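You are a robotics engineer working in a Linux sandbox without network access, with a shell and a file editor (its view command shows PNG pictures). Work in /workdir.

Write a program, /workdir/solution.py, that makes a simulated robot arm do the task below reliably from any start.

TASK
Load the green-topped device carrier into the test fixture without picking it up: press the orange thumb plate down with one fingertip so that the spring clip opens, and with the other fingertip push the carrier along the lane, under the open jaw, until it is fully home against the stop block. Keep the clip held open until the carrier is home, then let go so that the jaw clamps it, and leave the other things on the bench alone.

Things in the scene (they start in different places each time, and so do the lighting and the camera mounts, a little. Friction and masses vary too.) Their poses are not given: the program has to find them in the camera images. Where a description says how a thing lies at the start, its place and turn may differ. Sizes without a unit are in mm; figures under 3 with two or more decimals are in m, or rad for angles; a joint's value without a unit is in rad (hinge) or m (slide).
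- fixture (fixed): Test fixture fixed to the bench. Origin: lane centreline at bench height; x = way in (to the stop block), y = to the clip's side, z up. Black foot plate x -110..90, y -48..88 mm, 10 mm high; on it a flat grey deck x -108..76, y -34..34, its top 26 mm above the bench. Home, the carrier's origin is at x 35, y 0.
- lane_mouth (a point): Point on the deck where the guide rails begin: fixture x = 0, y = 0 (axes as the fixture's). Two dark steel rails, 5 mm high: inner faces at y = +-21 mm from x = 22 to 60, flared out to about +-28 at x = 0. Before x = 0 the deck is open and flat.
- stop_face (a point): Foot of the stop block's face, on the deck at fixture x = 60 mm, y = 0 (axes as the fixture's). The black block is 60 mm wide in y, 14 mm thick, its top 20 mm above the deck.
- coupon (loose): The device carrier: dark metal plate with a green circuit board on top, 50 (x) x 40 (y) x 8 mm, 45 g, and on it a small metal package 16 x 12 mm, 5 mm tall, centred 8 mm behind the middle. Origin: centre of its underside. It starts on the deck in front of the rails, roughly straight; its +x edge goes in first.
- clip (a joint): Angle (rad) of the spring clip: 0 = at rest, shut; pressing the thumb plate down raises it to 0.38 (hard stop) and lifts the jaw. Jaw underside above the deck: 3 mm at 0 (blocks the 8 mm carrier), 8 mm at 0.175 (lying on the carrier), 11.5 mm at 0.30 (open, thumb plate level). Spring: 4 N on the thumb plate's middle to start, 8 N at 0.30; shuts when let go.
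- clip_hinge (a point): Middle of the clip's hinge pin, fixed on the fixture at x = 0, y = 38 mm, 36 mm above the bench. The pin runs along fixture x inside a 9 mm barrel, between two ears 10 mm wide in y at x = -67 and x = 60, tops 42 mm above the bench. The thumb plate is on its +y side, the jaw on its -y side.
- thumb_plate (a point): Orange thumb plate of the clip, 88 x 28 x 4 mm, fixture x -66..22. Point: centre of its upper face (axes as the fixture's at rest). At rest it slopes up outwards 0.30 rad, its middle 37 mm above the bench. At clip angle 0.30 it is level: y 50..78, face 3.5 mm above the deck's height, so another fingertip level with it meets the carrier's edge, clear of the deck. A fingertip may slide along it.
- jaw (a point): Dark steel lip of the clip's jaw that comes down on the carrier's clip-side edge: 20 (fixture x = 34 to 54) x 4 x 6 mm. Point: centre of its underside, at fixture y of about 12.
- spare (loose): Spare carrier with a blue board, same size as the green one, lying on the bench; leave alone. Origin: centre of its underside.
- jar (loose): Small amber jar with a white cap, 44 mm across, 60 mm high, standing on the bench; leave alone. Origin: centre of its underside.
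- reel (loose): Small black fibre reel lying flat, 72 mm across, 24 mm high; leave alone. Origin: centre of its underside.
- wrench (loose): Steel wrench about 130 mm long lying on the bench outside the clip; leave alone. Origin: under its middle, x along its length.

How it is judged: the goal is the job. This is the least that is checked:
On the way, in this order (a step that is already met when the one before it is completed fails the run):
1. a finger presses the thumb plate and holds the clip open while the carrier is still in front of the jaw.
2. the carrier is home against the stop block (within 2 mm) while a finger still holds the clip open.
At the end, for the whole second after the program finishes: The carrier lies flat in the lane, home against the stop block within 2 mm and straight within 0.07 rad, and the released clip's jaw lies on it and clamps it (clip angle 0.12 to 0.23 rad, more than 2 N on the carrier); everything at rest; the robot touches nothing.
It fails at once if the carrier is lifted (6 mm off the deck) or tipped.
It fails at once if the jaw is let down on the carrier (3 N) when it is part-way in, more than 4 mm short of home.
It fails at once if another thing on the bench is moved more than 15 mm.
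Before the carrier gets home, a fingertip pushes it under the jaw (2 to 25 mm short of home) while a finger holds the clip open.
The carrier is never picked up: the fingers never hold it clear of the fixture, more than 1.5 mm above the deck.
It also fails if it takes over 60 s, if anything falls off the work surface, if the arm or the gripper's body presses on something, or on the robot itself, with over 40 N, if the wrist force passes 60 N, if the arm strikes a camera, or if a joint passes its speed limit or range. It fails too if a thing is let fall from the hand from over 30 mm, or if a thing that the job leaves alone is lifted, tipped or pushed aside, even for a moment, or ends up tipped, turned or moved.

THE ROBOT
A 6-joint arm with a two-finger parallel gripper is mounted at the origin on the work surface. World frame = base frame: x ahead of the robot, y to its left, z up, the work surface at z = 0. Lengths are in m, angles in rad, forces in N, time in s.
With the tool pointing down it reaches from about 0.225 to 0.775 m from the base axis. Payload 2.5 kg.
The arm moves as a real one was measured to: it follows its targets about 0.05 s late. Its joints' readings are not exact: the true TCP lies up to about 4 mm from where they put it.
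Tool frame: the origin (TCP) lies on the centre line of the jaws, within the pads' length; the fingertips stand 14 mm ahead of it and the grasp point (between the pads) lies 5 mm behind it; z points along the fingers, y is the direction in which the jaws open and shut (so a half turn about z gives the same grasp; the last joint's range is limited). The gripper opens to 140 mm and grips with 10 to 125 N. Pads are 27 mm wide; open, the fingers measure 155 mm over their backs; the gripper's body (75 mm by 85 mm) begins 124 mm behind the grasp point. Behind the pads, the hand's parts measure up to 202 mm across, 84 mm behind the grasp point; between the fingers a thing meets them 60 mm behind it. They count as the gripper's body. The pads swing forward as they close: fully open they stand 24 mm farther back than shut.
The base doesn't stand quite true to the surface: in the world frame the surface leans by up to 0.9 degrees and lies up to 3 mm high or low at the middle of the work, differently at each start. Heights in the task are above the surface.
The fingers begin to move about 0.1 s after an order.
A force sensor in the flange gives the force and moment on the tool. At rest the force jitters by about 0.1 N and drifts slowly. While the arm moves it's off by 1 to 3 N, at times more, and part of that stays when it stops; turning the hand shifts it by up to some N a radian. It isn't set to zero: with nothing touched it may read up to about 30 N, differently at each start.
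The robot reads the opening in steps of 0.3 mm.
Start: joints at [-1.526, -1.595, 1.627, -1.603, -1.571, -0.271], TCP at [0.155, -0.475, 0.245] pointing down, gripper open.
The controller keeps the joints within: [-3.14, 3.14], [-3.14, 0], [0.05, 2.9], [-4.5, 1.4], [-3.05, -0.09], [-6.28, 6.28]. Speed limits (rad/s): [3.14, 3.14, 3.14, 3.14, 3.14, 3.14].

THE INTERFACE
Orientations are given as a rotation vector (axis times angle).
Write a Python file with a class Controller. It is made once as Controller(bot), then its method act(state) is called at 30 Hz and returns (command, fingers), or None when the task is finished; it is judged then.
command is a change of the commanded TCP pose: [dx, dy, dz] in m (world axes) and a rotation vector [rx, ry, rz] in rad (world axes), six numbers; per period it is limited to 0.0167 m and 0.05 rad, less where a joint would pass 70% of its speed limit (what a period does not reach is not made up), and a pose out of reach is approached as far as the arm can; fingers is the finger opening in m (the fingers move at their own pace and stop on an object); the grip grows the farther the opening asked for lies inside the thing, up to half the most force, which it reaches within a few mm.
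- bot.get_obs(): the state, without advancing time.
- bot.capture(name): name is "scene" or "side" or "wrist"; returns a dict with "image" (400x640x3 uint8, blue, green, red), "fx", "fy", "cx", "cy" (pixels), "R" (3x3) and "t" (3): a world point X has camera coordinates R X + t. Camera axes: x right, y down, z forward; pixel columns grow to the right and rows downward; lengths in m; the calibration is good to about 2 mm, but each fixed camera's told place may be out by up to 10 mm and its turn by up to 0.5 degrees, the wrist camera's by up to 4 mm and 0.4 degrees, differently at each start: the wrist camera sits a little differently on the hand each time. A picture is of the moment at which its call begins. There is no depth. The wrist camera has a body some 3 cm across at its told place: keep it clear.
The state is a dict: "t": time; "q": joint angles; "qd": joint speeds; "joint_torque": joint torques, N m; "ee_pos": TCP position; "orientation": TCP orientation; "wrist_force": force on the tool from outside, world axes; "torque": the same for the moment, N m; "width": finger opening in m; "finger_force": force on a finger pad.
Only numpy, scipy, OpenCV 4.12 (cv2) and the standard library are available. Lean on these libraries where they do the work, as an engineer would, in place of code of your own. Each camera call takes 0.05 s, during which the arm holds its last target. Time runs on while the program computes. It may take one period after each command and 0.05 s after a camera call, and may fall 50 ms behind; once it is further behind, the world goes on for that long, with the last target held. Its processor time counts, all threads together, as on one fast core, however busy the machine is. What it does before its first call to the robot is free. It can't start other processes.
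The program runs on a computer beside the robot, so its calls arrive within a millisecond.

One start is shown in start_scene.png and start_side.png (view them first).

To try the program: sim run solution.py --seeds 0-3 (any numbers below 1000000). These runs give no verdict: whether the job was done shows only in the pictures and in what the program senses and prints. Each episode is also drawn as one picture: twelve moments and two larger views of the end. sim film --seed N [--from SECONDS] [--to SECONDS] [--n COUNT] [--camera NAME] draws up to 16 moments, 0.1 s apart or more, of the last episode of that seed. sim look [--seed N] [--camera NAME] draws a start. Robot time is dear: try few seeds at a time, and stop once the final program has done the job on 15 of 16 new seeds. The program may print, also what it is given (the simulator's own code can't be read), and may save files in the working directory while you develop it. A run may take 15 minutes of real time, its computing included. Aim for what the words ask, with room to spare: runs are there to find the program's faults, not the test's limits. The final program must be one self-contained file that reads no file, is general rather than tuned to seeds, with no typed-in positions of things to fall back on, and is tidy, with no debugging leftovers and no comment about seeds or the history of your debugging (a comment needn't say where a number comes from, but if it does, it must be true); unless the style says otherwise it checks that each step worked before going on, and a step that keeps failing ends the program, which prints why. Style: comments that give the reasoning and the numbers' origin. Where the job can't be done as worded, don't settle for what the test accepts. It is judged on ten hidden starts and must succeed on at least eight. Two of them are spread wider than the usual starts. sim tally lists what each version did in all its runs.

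View /workdir/start_scene.png

View /workdir/start_side.png

```bash
cd /workdir; ls -la; sim --help; sim run --help; sim look --help; sim film --help; nproc; python3 -c "import numpy, scipy, cv2; print(numpy.__version__, scipy.__version__, cv2.__version__)"
```

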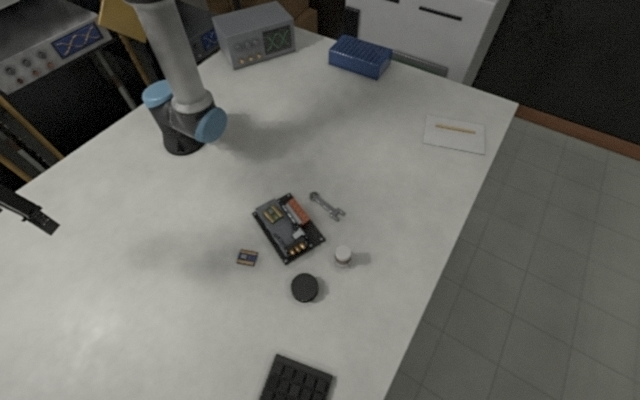

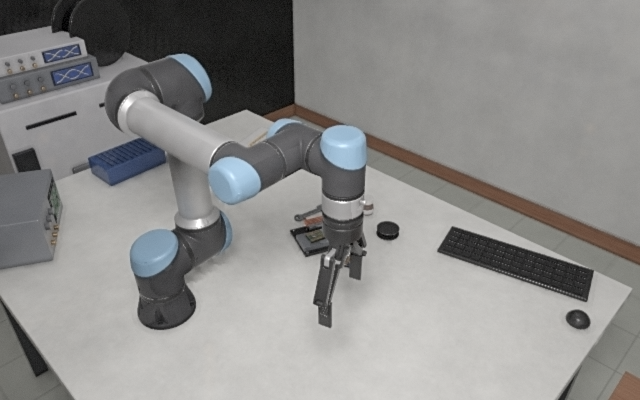

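```text
total 640
drwxr-xr-x  3 agent agent   4096 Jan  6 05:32 .
drwxr-xr-x 23 root  root    4096 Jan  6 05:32 ..
drwxr-xr-x  2 agent agent   4096 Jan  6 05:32 pics
-rw-r--r--  1 agent agent 318961 Jan  1  1970 start_scene.png
-rw-r--r--  1 agent agent 320028 Jan  1  1970 start_side.png
usage: sim [-h] {run,look,film,tally} ...

positional arguments:
  {run,look,film,tally}

options:
  -h, --help            show this help message and exit
usage: sim run [-h] [--seeds SEEDS] [--film] program

positional arguments:
  program

options:
  -h, --help     show this help message and exit
  --seeds SEEDS
  --film
usage: sim look [-h] [--seed SEED] [--camera CAMERA]

options:
  -h, --help       show this help message and exit
  --seed SEED
  --camera CAMERA
usage: sim film [-h] [--seed SEED] [--from START] [--to STOP] [--n N]
                [--camera CAMERA]

options:
  -h, --help       show this help message and exit
  --seed SEED
  --from START
  --to STOP
  --n N
  --camera CAMERA
4
2.3.5 1.16.1 4.12.0
```

```bash
cd /workdir; for s in 1 2 3 4 5 6; do sim look --seed $s --camera scene; done; sim look --seed 1 --camera wrist; ls pics; sim tally
```

```text
picture: /workdir/pics/look_1.png
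picture: /workdir/pics/look_2.png
picture: /workdir/pics/look_3.png
picture: /workdir/pics/look_4.png
picture: /workdir/pics/look_5.png
picture: /workdir/pics/look_6.png
picture: /workdir/pics/look_7.png
look_1.png
look_2.png
look_3.png
look_4.png
look_5.png
look_6.png
look_7.png
no runs yet
```

```bash
cd /workdir; python3 -c "
import cv2,numpy as np
I=[cv2.imread(f'pics/look_{i}.png') for i in range(1,8)]
print([i.shape for i in I])
cv2.imwrite('m.png',np.vstack([np.hstack(I[0:2]),np.hstack(I[2:4]),np.hstack(I[4:6])]))"
```

View /workdir/m.png

View /workdir/pics/look_7.png

```text
[(400, 640, 3), (400, 640, 3), (400, 640, 3), (400, 640, 3), (400, 640, 3), (400, 640, 3), (400, 640, 3)]
```

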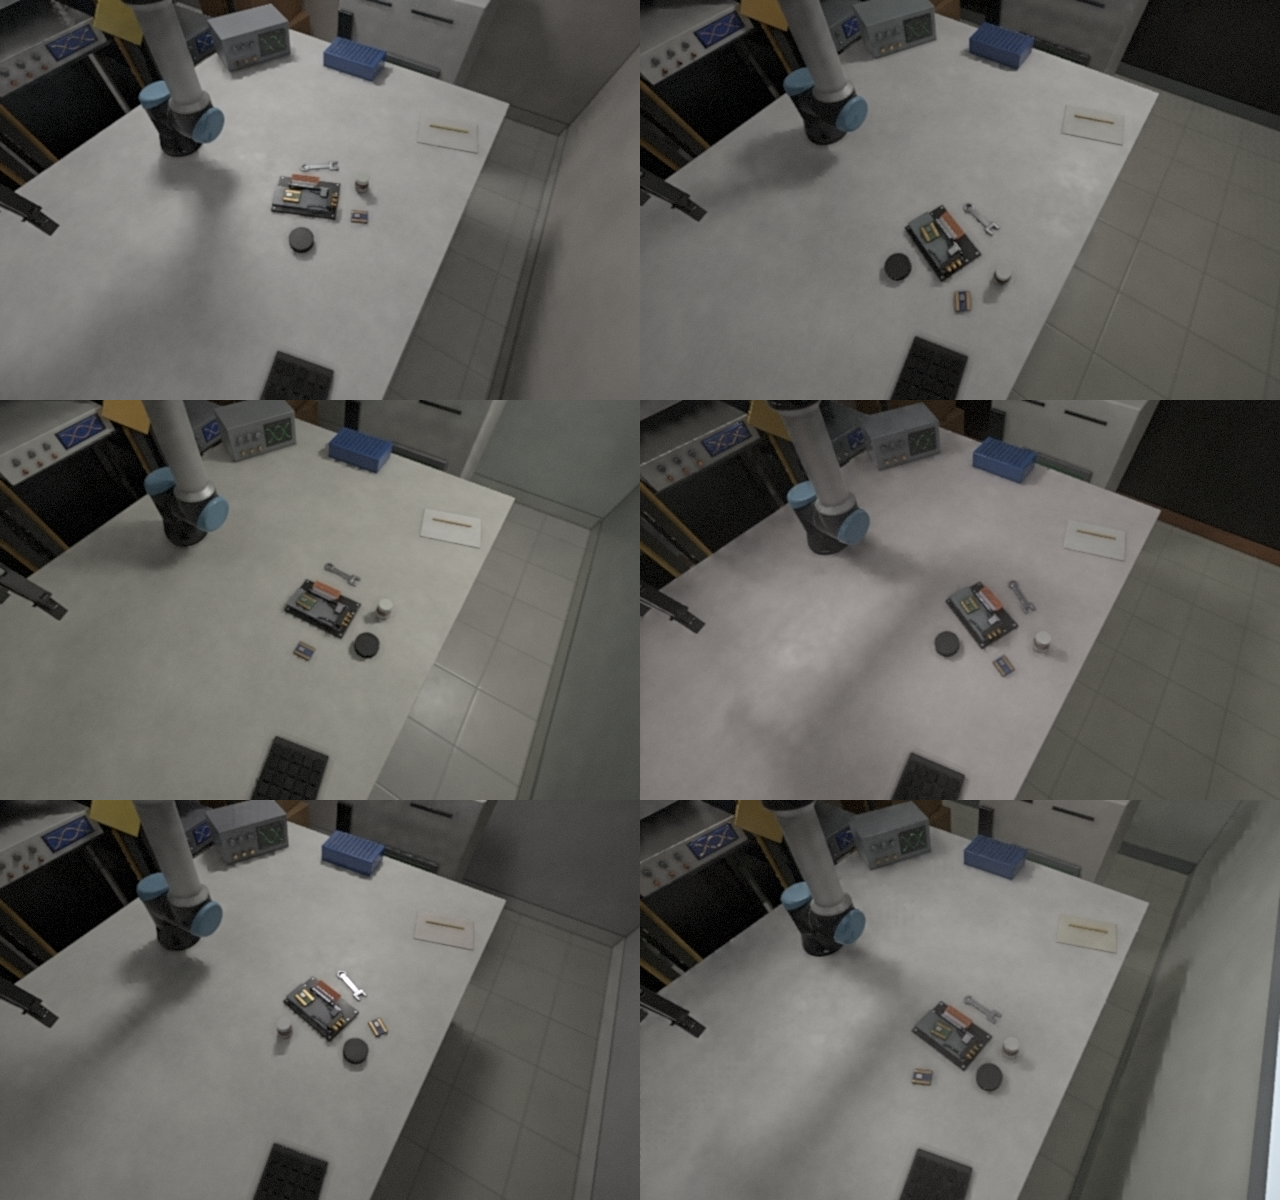

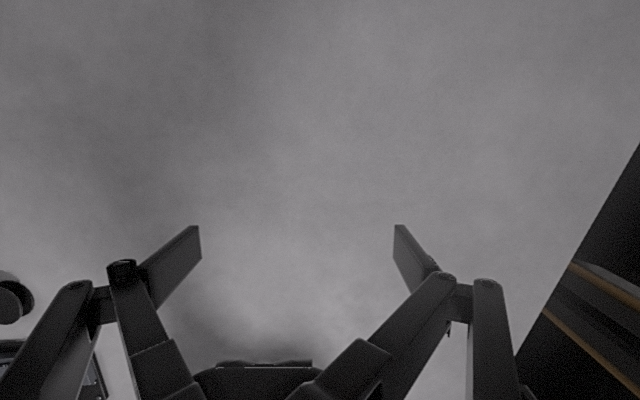

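```bash
cd /workdir; mkdir -p data; cat > probe0.py <<'E'
import numpy as np, pickle, time
from scipy.spatial.transform import Rotation as Ro
class Controller:
    def __init__(s,bot): s.bot=bot
    def act(s,st):
        d={n:s.bot.capture(n) for n in('scene','side','wrist')}
        d['st']=st
        pickle.dump(d,open(f'data/start_{int(time.time()*1000)}.pkl','wb'))
        np.set_printoptions(precision=4,suppress=True)
        print(st)
        for n in('scene','side','wrist'):
            c=d[n];R=np.array(c['R']);t=np.array(c['t']);print(n,c['fx'],c['fy'],c['cx'],c['cy'],-R.T@t)
        Rt=Ro.from_rotvec(st['orientation']).as_matrix()
        print(Rt);print(Rt.T@R.T, Rt.T@(-R.T@t-st['ee_pos']))
        return None
E
sim run probe0.py --seeds 1-2; ls data
```

```text
seed 1: ran (1.45 s)
  peaks (forces smoothed over 0.04 s; joint_speed as a share of its limit): {'wrist_N': 0.03, 'joint_speed': 0.0}
  printed:
    {'t': 0.0, 'q': array([-1.5263, -1.5945,  1.6272, -1.6035, -1.5708, -0.2713]), 'qd': array([-0.0004,  0.0002, -0.0012, -0.0006,  0.002 ,  0.0013]), 'joint_torque': array([  0.2967, -22.4246, -23.7106,  -2.648 ,   0.0319,   0.0058]), 'ee_pos': array([ 0.1553, -0.4753,  0.2452]), 'orientation': array([ 2.5431, -1.8445, -0.    ]), 'wrist_force': array([ 1.2455, -8.8298, -3.89  ]), 'torque': array([0.0342, 0.0049, 0.0222]), 'finger_force': 0.0, 'width': 0.14006}
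    scene 312.6525183306806 312.6525183306806 320.2538887760447 198.4365618859822 [ 0.8609 -0.4269  0.8101]
    side 523.9090455016088 523.9090455016088 314.536583051769 200.6445783200633 [-0.4151 -0.9796  1.024 ]
    wrist 293.9047222873812 293.9047222873812 323.1254434088802 195.62376681083325 [ 0.1648 -0.5598  0.4543]
    [[ 0.3106 -0.9505 -0.    ]
     [-0.9505 -0.3106 -0.    ]
     [ 0.      0.     -1.    ]]
    [[ 0.0022 -0.968  -0.2511]
     [ 1.      0.0022  0.    ]
     [ 0.0005 -0.2511  0.968 ]] [ 0.0832  0.0172 -0.2091]
seed 2: ran (1.45 s)
  peaks (forces smoothed over 0.04 s; joint_speed as a share of its limit): {'wrist_N': 0.02, 'joint_speed': 0.0}
  printed:
    {'t': 0.0, 'q': array([-1.5263, -1.5945,  1.6272, -1.6035, -1.5708, -0.2713]), 'qd': array([-0.0009, -0.001 ,  0.0017,  0.0006,  0.0011, -0.0012]), 'joint_torque': array([ -0.2266, -21.9784, -23.7408,  -2.6692,  -0.0041,  -0.0045]), 'ee_pos': array([ 0.1553, -0.4753,  0.2452]), 'orientation': array([-2.5431,  1.8445,  0.    ]), 'wrist_force': array([ -0.3668,  -3.1625, -12.9894]), 'torque': array([ 0.068 , -0.1953,  0.0477]), 'finger_force': 0.0, 'width': 0.14006}
    scene 312.6525183306806 312.6525183306806 320.2538887760447 198.4365618859822 [ 0.8621 -0.4066  0.8332]
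    side 523.9090455016088 523.9090455016088 314.536583051769 200.6445783200633 [-0.433  -0.9847  1.0198]
    wrist 293.9047222873812 293.9047222873812 323.1254434088802 195.62376681083325 [ 0.1648 -0.5598  0.4543]
    [[ 0.3106 -0.9505 -0.    ]
     [-0.9505 -0.3106  0.    ]
     [-0.      0.     -1.    ]]
    [[ 0.0022 -0.968  -0.251 ]
     [ 1.      0.0022  0.    ]
     [ 0.0005 -0.251   0.968 ]] [ 0.0832  0.0172 -0.2091]
2 run
start_1799213596189.pkl
start_1799213596328.pkl
```

```bash
cd /workdir; python3 -c "
import cv2,numpy as np
I=[cv2.imread(f'pics/look_{i}.png') for i in range(1,7)]
C=[(305,197),(302,242),(322,207),(342,215),(320,208),(312,234)]
o=[]
for im,(x,y) in zip(I,C):
    c=im[y-50:y+50,x-60:x+70]; o.append(cv2.resize(c,None,fx=4,fy=4,interpolation=cv2.INTER_CUBIC))
    h=cv2.cvtColor(c,cv2.COLOR_BGR2HSV); m=(h[...,1]>100)&(h[...,2]>70)
    print(np.histogram(h[...,0][m],bins=np.arange(0,40,2))[0], np.median(c[m&(h[...,0]<12)],axis=0))
cv2.imwrite('m.png',np.vstack([np.hstack(o[:3]),np.hstack(o[3:])]))"
```

View /workdir/m.png

```text
[ 0  0  0  0 83  0  0  0  7  1  0  0  0  0  0  0  0  0  0] [ 68.  85. 123.]
[  0   0   0   0   2 156   0   0   9   3   1   0   0   0   0   0   0   0
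   0] [ 56.  73. 107.]
[  0   0   0   0  16 107   0   0   1   4   0   0   0   0   0   0   0   0
   0] [ 66.  84. 122.]
[ 0  0  0  4 84  0  0  0  0  0  0  0  0  0  0  0  0  0  0] [ 66.   79.  115.5]
[ 0  0  0 18 87  0  0  0  0  7  7  0  0  0  0  0  0  0  0] [ 58.  72. 112.]
[ 0  0  0  0 13 79  0  0  0  0  0  0  0  0  0  0  0  0  0] [ 66.  81. 113.]
```

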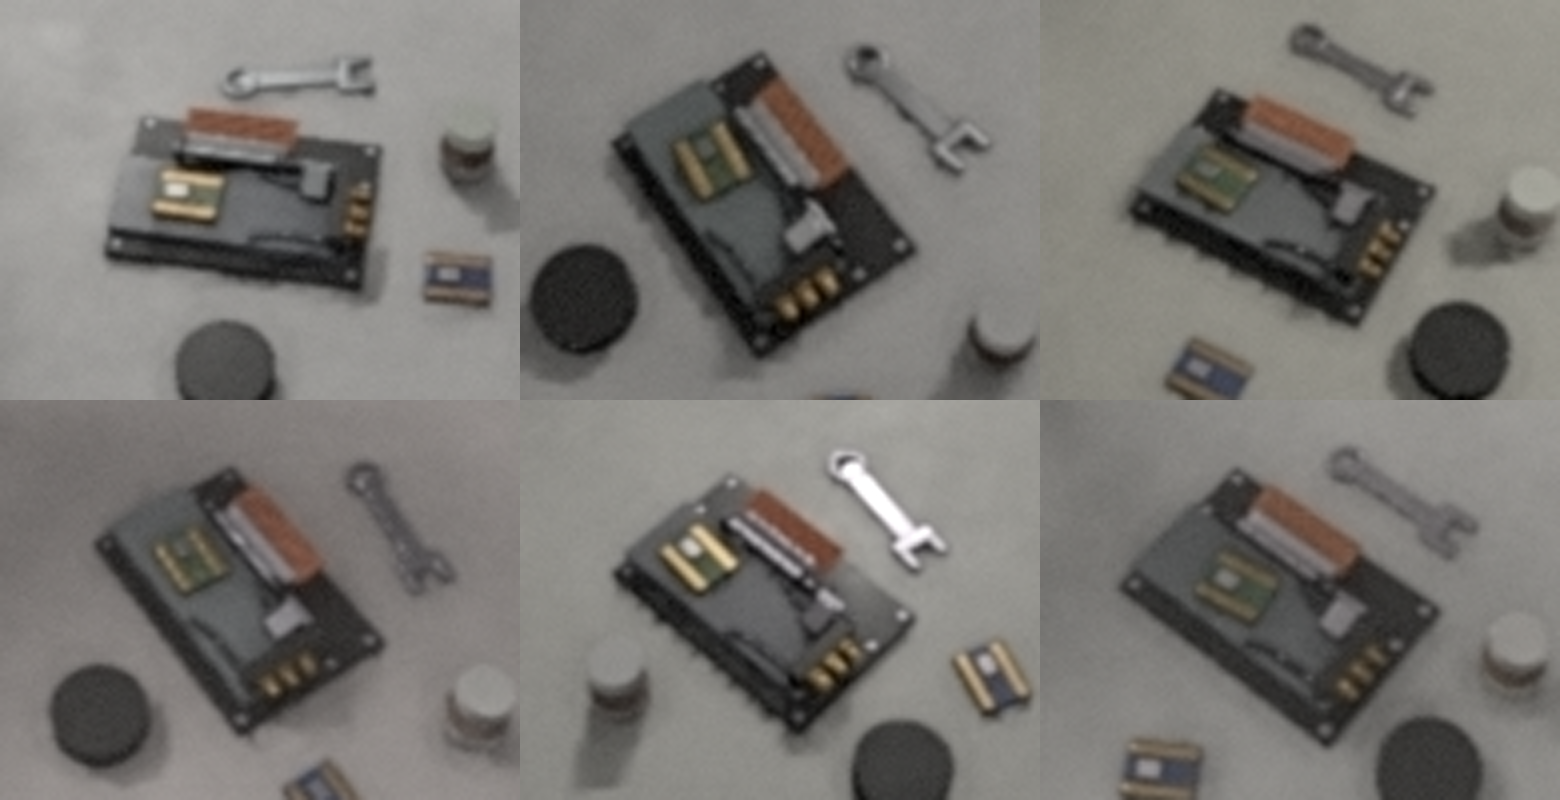

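```bash
cd /workdir; cat > probe1.py <<'E'
import numpy as np, pickle, time, cv2
from scipy.spatial.transform import Rotation as Ro
def back(c,uv,z):
    R=np.array(c['R']);o=-R.T@np.array(c['t']);uv=np.asarray(uv,float)
    d=np.c_[(uv[:,0]-c['cx'])/c['fx'],(uv[:,1]-c['cy'])/c['fy'],np.ones(len(uv))]@R
    return o+d*((z-o[2])/d[:,2])[:,None]
def coarse(c):
    im=cv2.GaussianBlur(c['image'],(0,0),0.7);h=cv2.cvtColor(im,cv2.COLOR_BGR2HSV)
    m=((h[...,0]<14)|(h[...,0]>175))&(h[...,1]>70)&(h[...,2]>50)
    n,l=cv2.connectedComponents(m.astype(np.uint8));best=None
    for i in range(1,n):
        v,u=np.nonzero(l==i)
        if len(u)<30: continue
        P=back(c,np.c_[u,v],.037)[:,:2];ce=P.mean(0)
        if not .2<np.hypot(*ce)<.85: continue
        w,V=np.linalg.eigh(np.cov(P.T));s=np.sqrt(12*w)
        e=abs(s[1]-.088)+abs(s[0]-.028)
        if best is None or e<best[0]: best=(e,ce,V[:,1],s)
    e,ce,x,s=best
    if x[0]<0:x=-x
    y=np.array([-x[1],x[0]]);print(best)
    return ce+.022*x-.064*y,np.arctan2(x[1],x[0])
def down(yaw): return Ro.from_euler('z',yaw)*Ro.from_rotvec([np.pi,0,0])
class Controller:
    def __init__(s,bot): s.bot=bot;s.g=s.run();s.w=.14
    def act(s,st):
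        s.st=st
        return next(s.g,None)
    def move(s,p,R,v=.35,hold=8):
        dp=p-s.p;dr=(R*s.R.inv()).as_rotvec()
        n=int(max(np.linalg.norm(dp)/v,np.linalg.norm(dr)/1.0,.3)*30*1.3)
        a=np.linspace(0,1,n+1);a=np.diff(a*a*(3-2*a))
        for k in a: yield np.r_[dp*k,dr*k],s.w
        s.p,s.R=p,R
        for k in range(hold): yield np.zeros(6),s.w
    def run(s):
        s.p=np.array(s.st['ee_pos']);s.R=Ro.from_rotvec(s.st['orientation'])
        D={'scene':s.bot.capture('scene'),'side':s.bot.capture('side'),'v':[]}
        o,yaw=coarse(D['scene']);D['o']=o;D['yaw']=yaw;print(o,yaw)
        F=Ro.from_euler('z',yaw);s.w=.0565
        for (x,y,z,dy) in[(-.05,.03,.16,0),(-.06,.032,.085,0),(0,.032,.085,0),(-.09,.032,.075,0),(-.04,.0,.085,.7),(-.04,.05,.085,-.7)]:
            yield from s.move(np.r_[o,0]+F.apply([x,y,z]),down(yaw+dy))
            print(np.round(1e3*(s.st['ee_pos']-s.p),2),s.st['width'],s.st['wrist_force'].round(1),s.st['t'])
            D['v'].append((s.bot.capture('wrist'),s.st))
        pickle.dump(D,open(f'data/p1_{o[0]*1e3:.0f}_{o[1]*1e3:.0f}.pkl','wb'))
E
sim run probe1.py --seeds 1-2; sim run probe1.py --seeds 5; ls data
```

```text
seed 1: ran (9.33 s)
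  peaks (forces smoothed over 0.04 s; joint_speed as a share of its limit): {'wrist_N': 3.58, 'joint_speed': 0.39}
  printed:
    (np.float64(0.011911326366775304), array([0.49211476, 0.07082291]), array([-0.93301173, -0.35984596]), array([0.02134577, 0.08274291]))
    [0.53567116 0.01902677] 0.3681027865533815
    [ 0.    0.02 -0.01] 0.05662 [ 2.  -1.9 -4.6] 2.6
    [-0.01 -0.   -0.02] 0.05662 [ 2.3 -1.7 -3.8] 3.2833
    [ 0.    0.02 -0.03] 0.05662 [ 2.2 -1.6 -4.1] 3.9667
    [-0.01 -0.02  0.04] 0.05662 [ 2.2 -2.6 -3.8] 4.65
    [-0.01  0.01 -0.01] 0.05662 [-0.7 -0.4 -3.7] 5.8667
    [-0.01 -0.    0.01] 0.05662 [ 3.6 -5.4 -3.5] 7.9833
seed 2: ran (9.2 s)
  peaks (forces smoothed over 0.04 s; joint_speed as a share of its limit): {'wrist_N': 3.62, 'joint_speed': 0.39}
  printed:
    (np.float64(0.013643731658913253), array([ 0.61236898, -0.07611993]), array([-0.92770664,  0.37331005]), array([0.02256412, 0.09620785]))
    [ 0.60888669 -0.14370598] -0.3825744591195764
    [-0.   -0.   -0.01] 0.05662 [ -0.7  -1.9 -12.9] 2.4667
    [-0.    0.   -0.02] 0.05662 [  0.3  -2.3 -12.9] 3.15
    [ 0.   -0.01 -0.04] 0.05662 [ -0.7  -1.9 -12.7] 3.8333
    [-0.   -0.01  0.07] 0.05662 [  0.5  -1.9 -12.7] 4.5167
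    [-0.   -0.01  0.01] 0.05662 [ -1.4  -0.9 -12.9] 5.7333
    [-0.03 -0.01 -0.  ] 0.05662 [ -0.4  -3.3 -13.2] 7.85
seed 1 drawn, picture: /workdir/pics/film_4_1.png
seed 2 drawn, picture: /workdir/pics/film_4_2.png
2 run
seed 5: ran (9.5 s)
  peaks (forces smoothed over 0.04 s; joint_speed as a share of its limit): {'wrist_N': 3.62, 'joint_speed': 0.4}
  printed:
    (np.float64(0.007562228733579854), array([0.58908435, 0.05977677]), array([-0.97758783,  0.21052798]), array([0.02092568, 0.08751209]))
    [ 0.59711749 -0.00742047] -0.21211500997331653
    [-0.01  0.01 -0.01] 0.05662 [  0.2 -13.3  -1.9] 2.7667
    [-0.01  0.01 -0.04] 0.05662 [  0.3 -13.3  -2.2] 3.45
    [ 0.    0.01 -0.05] 0.05662 [  0.1 -12.7  -2.3] 4.1333
    [-0.   -0.    0.05] 0.05662 [  0.9 -12.8  -2.4] 4.8167
    [ 0.   -0.   -0.01] 0.05662 [  0.6 -14.6  -2.4] 6.0333
    [-0.01  0.02 -0.01] 0.05662 [  1.2 -11.5  -1.9] 8.15
seed 5 drawn, picture: /workdir/pics/film_5_5.png
1 run
p1_536_19.pkl
p1_597_-7.pkl
p1_609_-144.pkl
start_1799213596189.pkl
start_1799213596328.pkl
```

```bash
cd /workdir; python3 -c "
import cv2,numpy as np,pickle
D=pickle.load(open('data/p1_536_19.pkl','rb'))
I=[v[0]['image'] for v in D['v']]
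cv2.imwrite('m.png',np.vstack([np.hstack(I[0:2]),np.hstack(I[2:4]),np.hstack(I[4:6])]))
o=[]
for f in ['536_19','597_-7','609_-144']:
    D=pickle.load(open(f'data/p1_{f}.pkl','rb'))
    o.append(cv2.resize(D['v'][1][0]['image'][20:330,130:450],None,fx=3,fy=3,interpolation=cv2.INTER_CUBIC))
cv2.imwrite('m2.png',np.hstack(o[:2]));cv2.imwrite('m3.png',o[2])
"
```

View /workdir/m.png

View /workdir/m2.png

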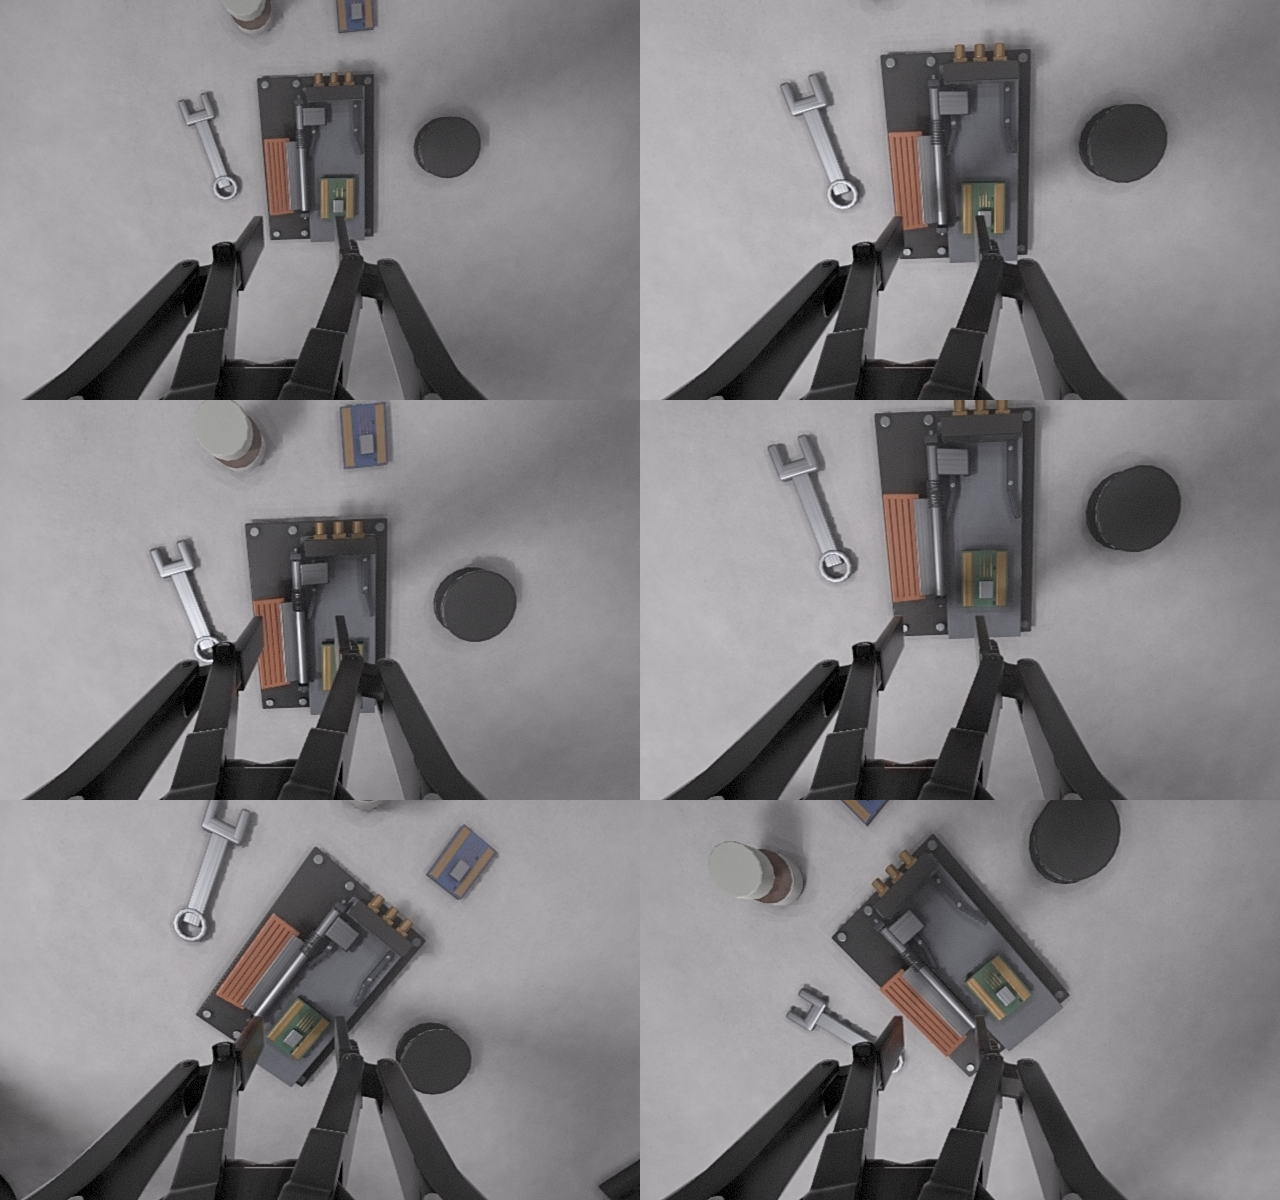

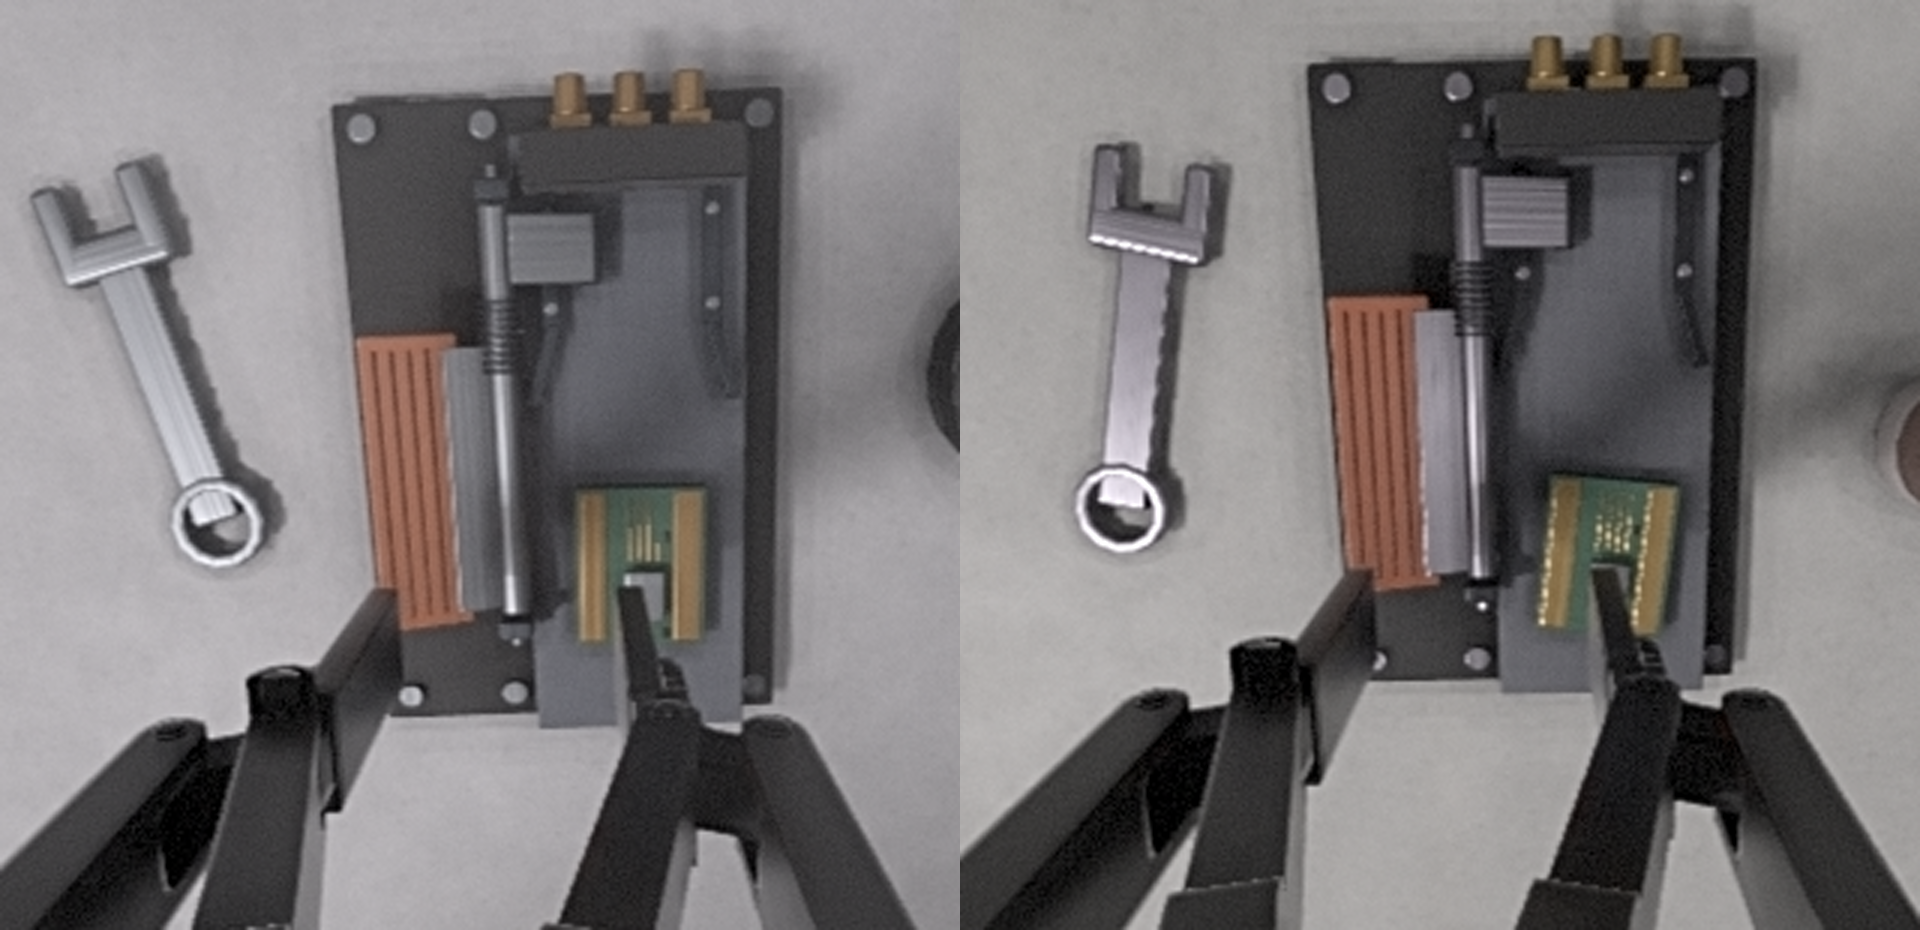

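```bash
cd /workdir; cat > vis.py <<'E'
import cv2, numpy as np
from scipy.ndimage import map_coordinates
from scipy.optimize import least_squares
from scipy.spatial.transform import Rotation as Ro
MM=1e-3
class View:
    def __init__(s,c,st):
        s.im=c['image'];s.f=np.array([c['fx'],c['fy']]);s.c=np.array([c['cx'],c['cy']])
        s.R=np.array(c['R']);s.t=np.array(c['t']);s.st=st
        b,g,r=cv2.split(cv2.GaussianBlur(s.im.astype(np.float32),(0,0),0.7))
        s.ch={'dark':-(b+g+r)/3,'orange':r-g,'board':g-b}
    def project(s,X,m):
        Y=Ro.from_rotvec(m[3:]).apply(X@s.R.T+s.t)+m[:3]
        return Y[:,:2]/Y[:,2:]*s.f+s.c
def fw(f,P): return (Ro.from_rotvec([f[4],f[5],0])*Ro.from_euler('z',f[3])).apply(P)+f[:3]
def plate(x,y,a):
    return np.array([x,38,36])+Ro.from_euler('x',.3-a).apply([0,y-38,-6.5])
def edges(a=0):
    E=[('dark',(88,88,10),(30,88,10)),('dark',(-75,88,10),(-108,88,10)),('dark',(-108,-48,10),(88,-48,10)),
       ('dark',(90,25,10),(90,86,10)),('dark',(90,-46,10),(90,-28,10)),('dark',(-110,86,10),(-110,45,10)),
       ('orange',plate(20,78,a),plate(-64,78,a)),('orange',plate(22,53,a),plate(22,76,a)),('orange',plate(-66,76,a),plate(-66,53,a))]
    return E
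def samples(E,step=3):
    P=[];T=[];C=[];K=[]
    for k,(c,a,b) in enumerate(E):
        a=np.array(a,float);b=np.array(b,float);L=np.linalg.norm(b-a);n=int(L/step)+1
        P+=list(np.linspace(a,b,n));T+=[(b-a)/L]*n;C+=[c]*n;K+=[k]*n
    return np.array(P)*MM,np.array(T)*MM,np.array(C),np.array(K)
def search(v,uv,uv2,C,reach):
    t=uv2-uv;t/=np.linalg.norm(t,axis=1)[:,None];n=np.c_[-t[:,1],t[:,0]]
    d=np.arange(-reach-1,reach+1.01,.5)
    q=uv[:,None]+d[None,:,None]*n[:,None]
    pr=np.zeros(q.shape[:2])
    for c in set(C):
        k=C==c
        for o in(-1,0,1):
            qq=q[k]+o*t[k][:,None]
            pr[k]+=map_coordinates(v.ch[c],[qq[...,1],qq[...,0]],order=1,mode='nearest')/3
    g=pr[:,:-2]-pr[:,2:]
    i=np.clip(g.argmax(1),1,g.shape[1]-2);r=np.arange(len(i))
    a,b,c=g[r,i-1],g[r,i],g[r,i+1]
    off=d[i+1]+.5*.5*(a-c)/np.minimum(a-2*b+c,-1e-6)
    ok=(b>=a)&(b>=c)&(b>4)&(uv[:,1]<208)&(uv[:,1]>3)&(uv[:,0]>3)&(uv[:,0]<636)
    return uv+off[:,None]*n,n,ok
def fit(V,f,m,reaches=(10,5,2.5,2.5)):
    P,T,C,K=samples(edges());x=np.r_[f,m];x0=np.r_[f[:2],0,f[3],0,0,np.zeros(6)]
    sig=np.r_[1,1,.003,1,.01,.01,[.0025]*3,[.005]*3]
    for reach in reaches:
        M=[]
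        for v in V:
            M.append(search(v,v.project(fw(x[:6],P),x[6:]),v.project(fw(x[:6],P+T),x[6:]),C,reach))
        def res(x):
            X=fw(x[:6],P)
            return np.concatenate([((v.project(X[ok],x[6:])-q[ok])*n[ok]).sum(1) for v,(q,n,ok) in zip(V,M)]+[.7*(x-x0)/sig])
        r=least_squares(res,x,loss='soft_l1',f_scale=.5,x_scale=np.r_[[1e-3]*3,[.005]*3,[1e-3]*3,[.005]*3],max_nfev=10);x=r.x
    X=fw(x[:6],P)
    for v,(q,n,ok) in zip(V,M):
        e=((q-v.project(X,x[6:]))*n).sum(1)
        print('   ',' '.join(f'{np.median(e[ok&(K==k)]):5.2f}/{(ok&(K==k)).sum():2d}' if (ok&(K==k)).any() else '    -/ 0' for k in range(K.max()+1)),'rms %.2f'%e[ok].std())
    return x[:6],x[6:]
def rect(v,f,m,z,s=4):
    xs,ys=np.meshgrid(np.arange(-120,100,1/s),np.arange(95,-55,-1/s))
    uv=v.project(fw(f,np.c_[xs.ravel(),ys.ravel(),np.full(xs.size,z)]*MM),m).reshape(*xs.shape,2).astype(np.float32)
    return cv2.remap(v.im,uv,None,cv2.INTER_CUBIC)
if __name__=='__main__':
    import pickle,glob
    np.set_printoptions(precision=2,suppress=True);o=[];o2=[]
    for fn in sorted(glob.glob('data/p1*')):
        D=pickle.load(open(fn,'rb'));V=[View(*a) for a in D['v']]
        f=np.r_[D['o'],0,D['yaw'],0,0];m=np.zeros(6)
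        f,m=fit(V[:1],f,m,(14,8,4))
        f1,m1=fit(V,f,m);print(f1*1e3,m1*1e3)
        f,m=fit(V[3:],f,m);print(f*1e3,m*1e3)
        r=rect(V[3],f1,m1,34);o.append(r)
        r=r.astype(int);o2.append(cv2.cvtColor(np.clip((r[...,1]-r[...,0])*3+80,0,255).astype(np.uint8),cv2.COLOR_GRAY2BGR))
        v=V[3];Rt=Ro.from_rotvec(v.st['orientation'])
        im=cv2.resize(v.im,None,fx=6,fy=6,interpolation=cv2.INTER_CUBIC)
        for y in(-35.8,-28.3,28.3,35.8):
          for x in (-13.5,13.5):
            u=v.project(Rt.apply(np.array([[x,y,14]])*MM)+v.st['ee_pos'],m1)[0]
            cv2.circle(im,tuple(int(a) for a in (u+.5)*6),2,(0,0,255),-1)
        cv2.imwrite(f'tip{len(o)}.png',im[195*6:260*6,230*6:370*6])
    cv2.imwrite('m.png',np.hstack([np.vstack(o),np.vstack(o2)]))
    cv2.imwrite('m2.png',np.vstack([cv2.imread(f'tip{i}.png') for i in (1,2,3)]))
E
python3 vis.py
```

View /workdir/m.png

View /workdir/m2.png

```text
    -0.21/20     -/ 0  0.08/46  1.37/21 -0.38/ 7     -/ 0  0.09/27 -0.24/ 8     -/ 0 rms 0.57
    -0.32/20     -/ 0  0.01/53  1.57/21 -0.24/ 7     -/ 0  0.37/27 -0.20/ 8     -/ 0 rms 0.60
    -0.29/20     -/ 0 -0.02/49  1.83/21 -0.16/ 7     -/ 0  0.09/22 -0.16/ 8     -/ 0 rms 0.65
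    -0.21/20     -/ 0 -0.10/29 -0.09/ 6  0.21/ 7     -/ 0  0.20/ 2 -0.31/ 8     -/ 0 rms 0.19
    -0.34/20 -0.69/ 2 -0.11/58  0.19/21 -0.49/ 7     -/ 0  0.06/29  0.03/ 8  1.04/ 8 rms 0.35
    -0.33/20 -0.75/10 -0.16/28  0.29/14  0.02/ 7     -/ 0  0.17/29 -0.16/ 8  1.17/ 8 rms 0.49
     0.08/20     -/ 0  0.07/66  0.07/21 -0.44/ 7     -/ 0  0.23/ 8 -0.07/ 8     -/ 0 rms 0.24
[533.    14.38  -1.18 399.47 -22.6   13.56] [-2.28  2.94  1.46  1.01 -0.84 -5.13]
    -0.42/20 -0.71/ 2 -0.06/58  0.26/21 -0.39/ 7     -/ 0  0.16/29 -0.00/ 8  0.93/ 8 rms 0.34
    -0.39/20 -0.71/10 -0.21/28  0.32/14  0.01/ 7     -/ 0  0.18/29 -0.05/ 8  0.95/ 8 rms 0.48
    -0.08/20     -/ 0  0.05/66  0.11/21 -0.27/ 7     -/ 0  0.30/ 8 -0.05/ 8     -/ 0 rms 0.22
[532.95  14.39  -1.15 399.95 -16.63  13.06] [-2.8   1.61  1.26 -3.6   0.91 -4.64]
    -0.47/20 -0.74/ 1 -0.25/56  0.65/21 -0.74/ 7     -/ 0  0.15/29 -0.47/ 8  0.17/ 8 rms 0.96
    -0.40/20 -0.87/ 2 -0.06/53  0.12/21 -0.11/ 7     -/ 0  0.28/29  0.02/ 8  1.14/ 8 rms 0.37
    -0.28/20     -/ 0 -0.09/52  0.40/21 -0.24/ 7     -/ 0  0.13/27 -0.29/ 8     -/ 0 rms 0.46
    -0.23/20     -/ 0 -0.11/33  2.61/15 -0.14/ 7     -/ 0  0.09/ 7 -0.58/ 8     -/ 0 rms 1.00
    -0.30/19 -0.63/ 7 -0.05/59     -/ 0     -/ 0     -/ 0  0.13/29  0.13/ 8  1.05/ 8 rms 0.42
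    -0.33/20 -0.55/12 -0.18/33  0.51/18 -0.25/ 7  0.26/ 4  0.08/29  0.03/ 8  1.37/ 8 rms 0.55
     0.02/20     -/ 0  0.07/66  0.02/21 -0.68/ 7     -/ 0  0.18/12 -0.18/ 8     -/ 0 rms 0.28
[ 597.89   -9.69   -4.62 -198.9    -9.59   11.02] [ 1.34 -2.14  1.27 -0.34  0.36 -1.9 ]
    -0.34/19 -0.57/ 7 -0.07/59     -/ 0     -/ 0     -/ 0  0.14/29  0.17/ 8  0.96/ 8 rms 0.41
    -0.38/20 -0.48/12 -0.20/33  0.50/18 -0.28/ 7  0.14/ 4  0.18/29  0.10/ 8  1.27/ 8 rms 0.53
    -0.02/20     -/ 0  0.04/66  0.13/21 -0.58/ 7     -/ 0  0.21/12 -0.11/ 8     -/ 0 rms 0.27
[ 597.85   -9.66   -4.58 -198.65   -6.3    10.77] [ 0.89 -2.19  1.26 -0.52  2.09 -1.88]
    -0.47/20 -1.00/ 2 -0.10/56  0.10/21 -0.01/ 7     -/ 0  0.11/29  0.02/ 8  1.26/ 8 rms 0.40
    -0.43/20 -0.73/ 2 -0.04/56  0.09/21 -0.13/ 7     -/ 0  0.31/29  0.12/ 8  1.31/ 8 rms 0.40
    -0.20/20     -/ 0 -0.11/52  0.37/21 -0.21/ 7     -/ 0  0.21/26  0.01/ 8     -/ 0 rms 0.26
    -0.31/20     -/ 0 -0.11/32 -0.10/21 -0.06/ 7     -/ 0  0.28/ 6 -0.45/ 8     -/ 0 rms 0.30
    -0.29/20 -0.99/ 7 -0.05/60     -/ 0     -/ 0     -/ 0  0.07/29  0.33/ 8  1.32/ 8 rms 0.45
    -0.45/20 -0.98/12 -0.31/29  0.33/21  0.02/ 7     -/ 0  0.11/29 -0.01/ 8  1.67/ 8 rms 0.58
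     0.06/20     -/ 0  0.11/66  0.16/21 -0.48/ 7     -/ 0  0.14/13 -0.10/ 8     -/ 0 rms 0.19
[ 610.12 -155.1    -3.1  -372.69  -12.61   16.55] [ 0.61  2.95  4.44 -0.85  2.85 -0.26]
    -0.33/20 -0.93/ 6 -0.05/60     -/ 0     -/ 0     -/ 0  0.15/29  0.27/ 8  1.28/ 8 rms 0.44
    -0.47/20 -0.93/12 -0.31/29  0.30/21 -0.03/ 7     -/ 0  0.20/29 -0.03/ 8  1.56/ 8 rms 0.57
    -0.02/20     -/ 0  0.06/66  0.17/21 -0.42/ 7     -/ 0  0.22/13 -0.04/ 8     -/ 0 rms 0.17
[ 610.08 -155.08   -3.18 -373.2   -10.84   15.18] [ 0.81  2.54  4.22 -2.33  2.51 -1.38]
```

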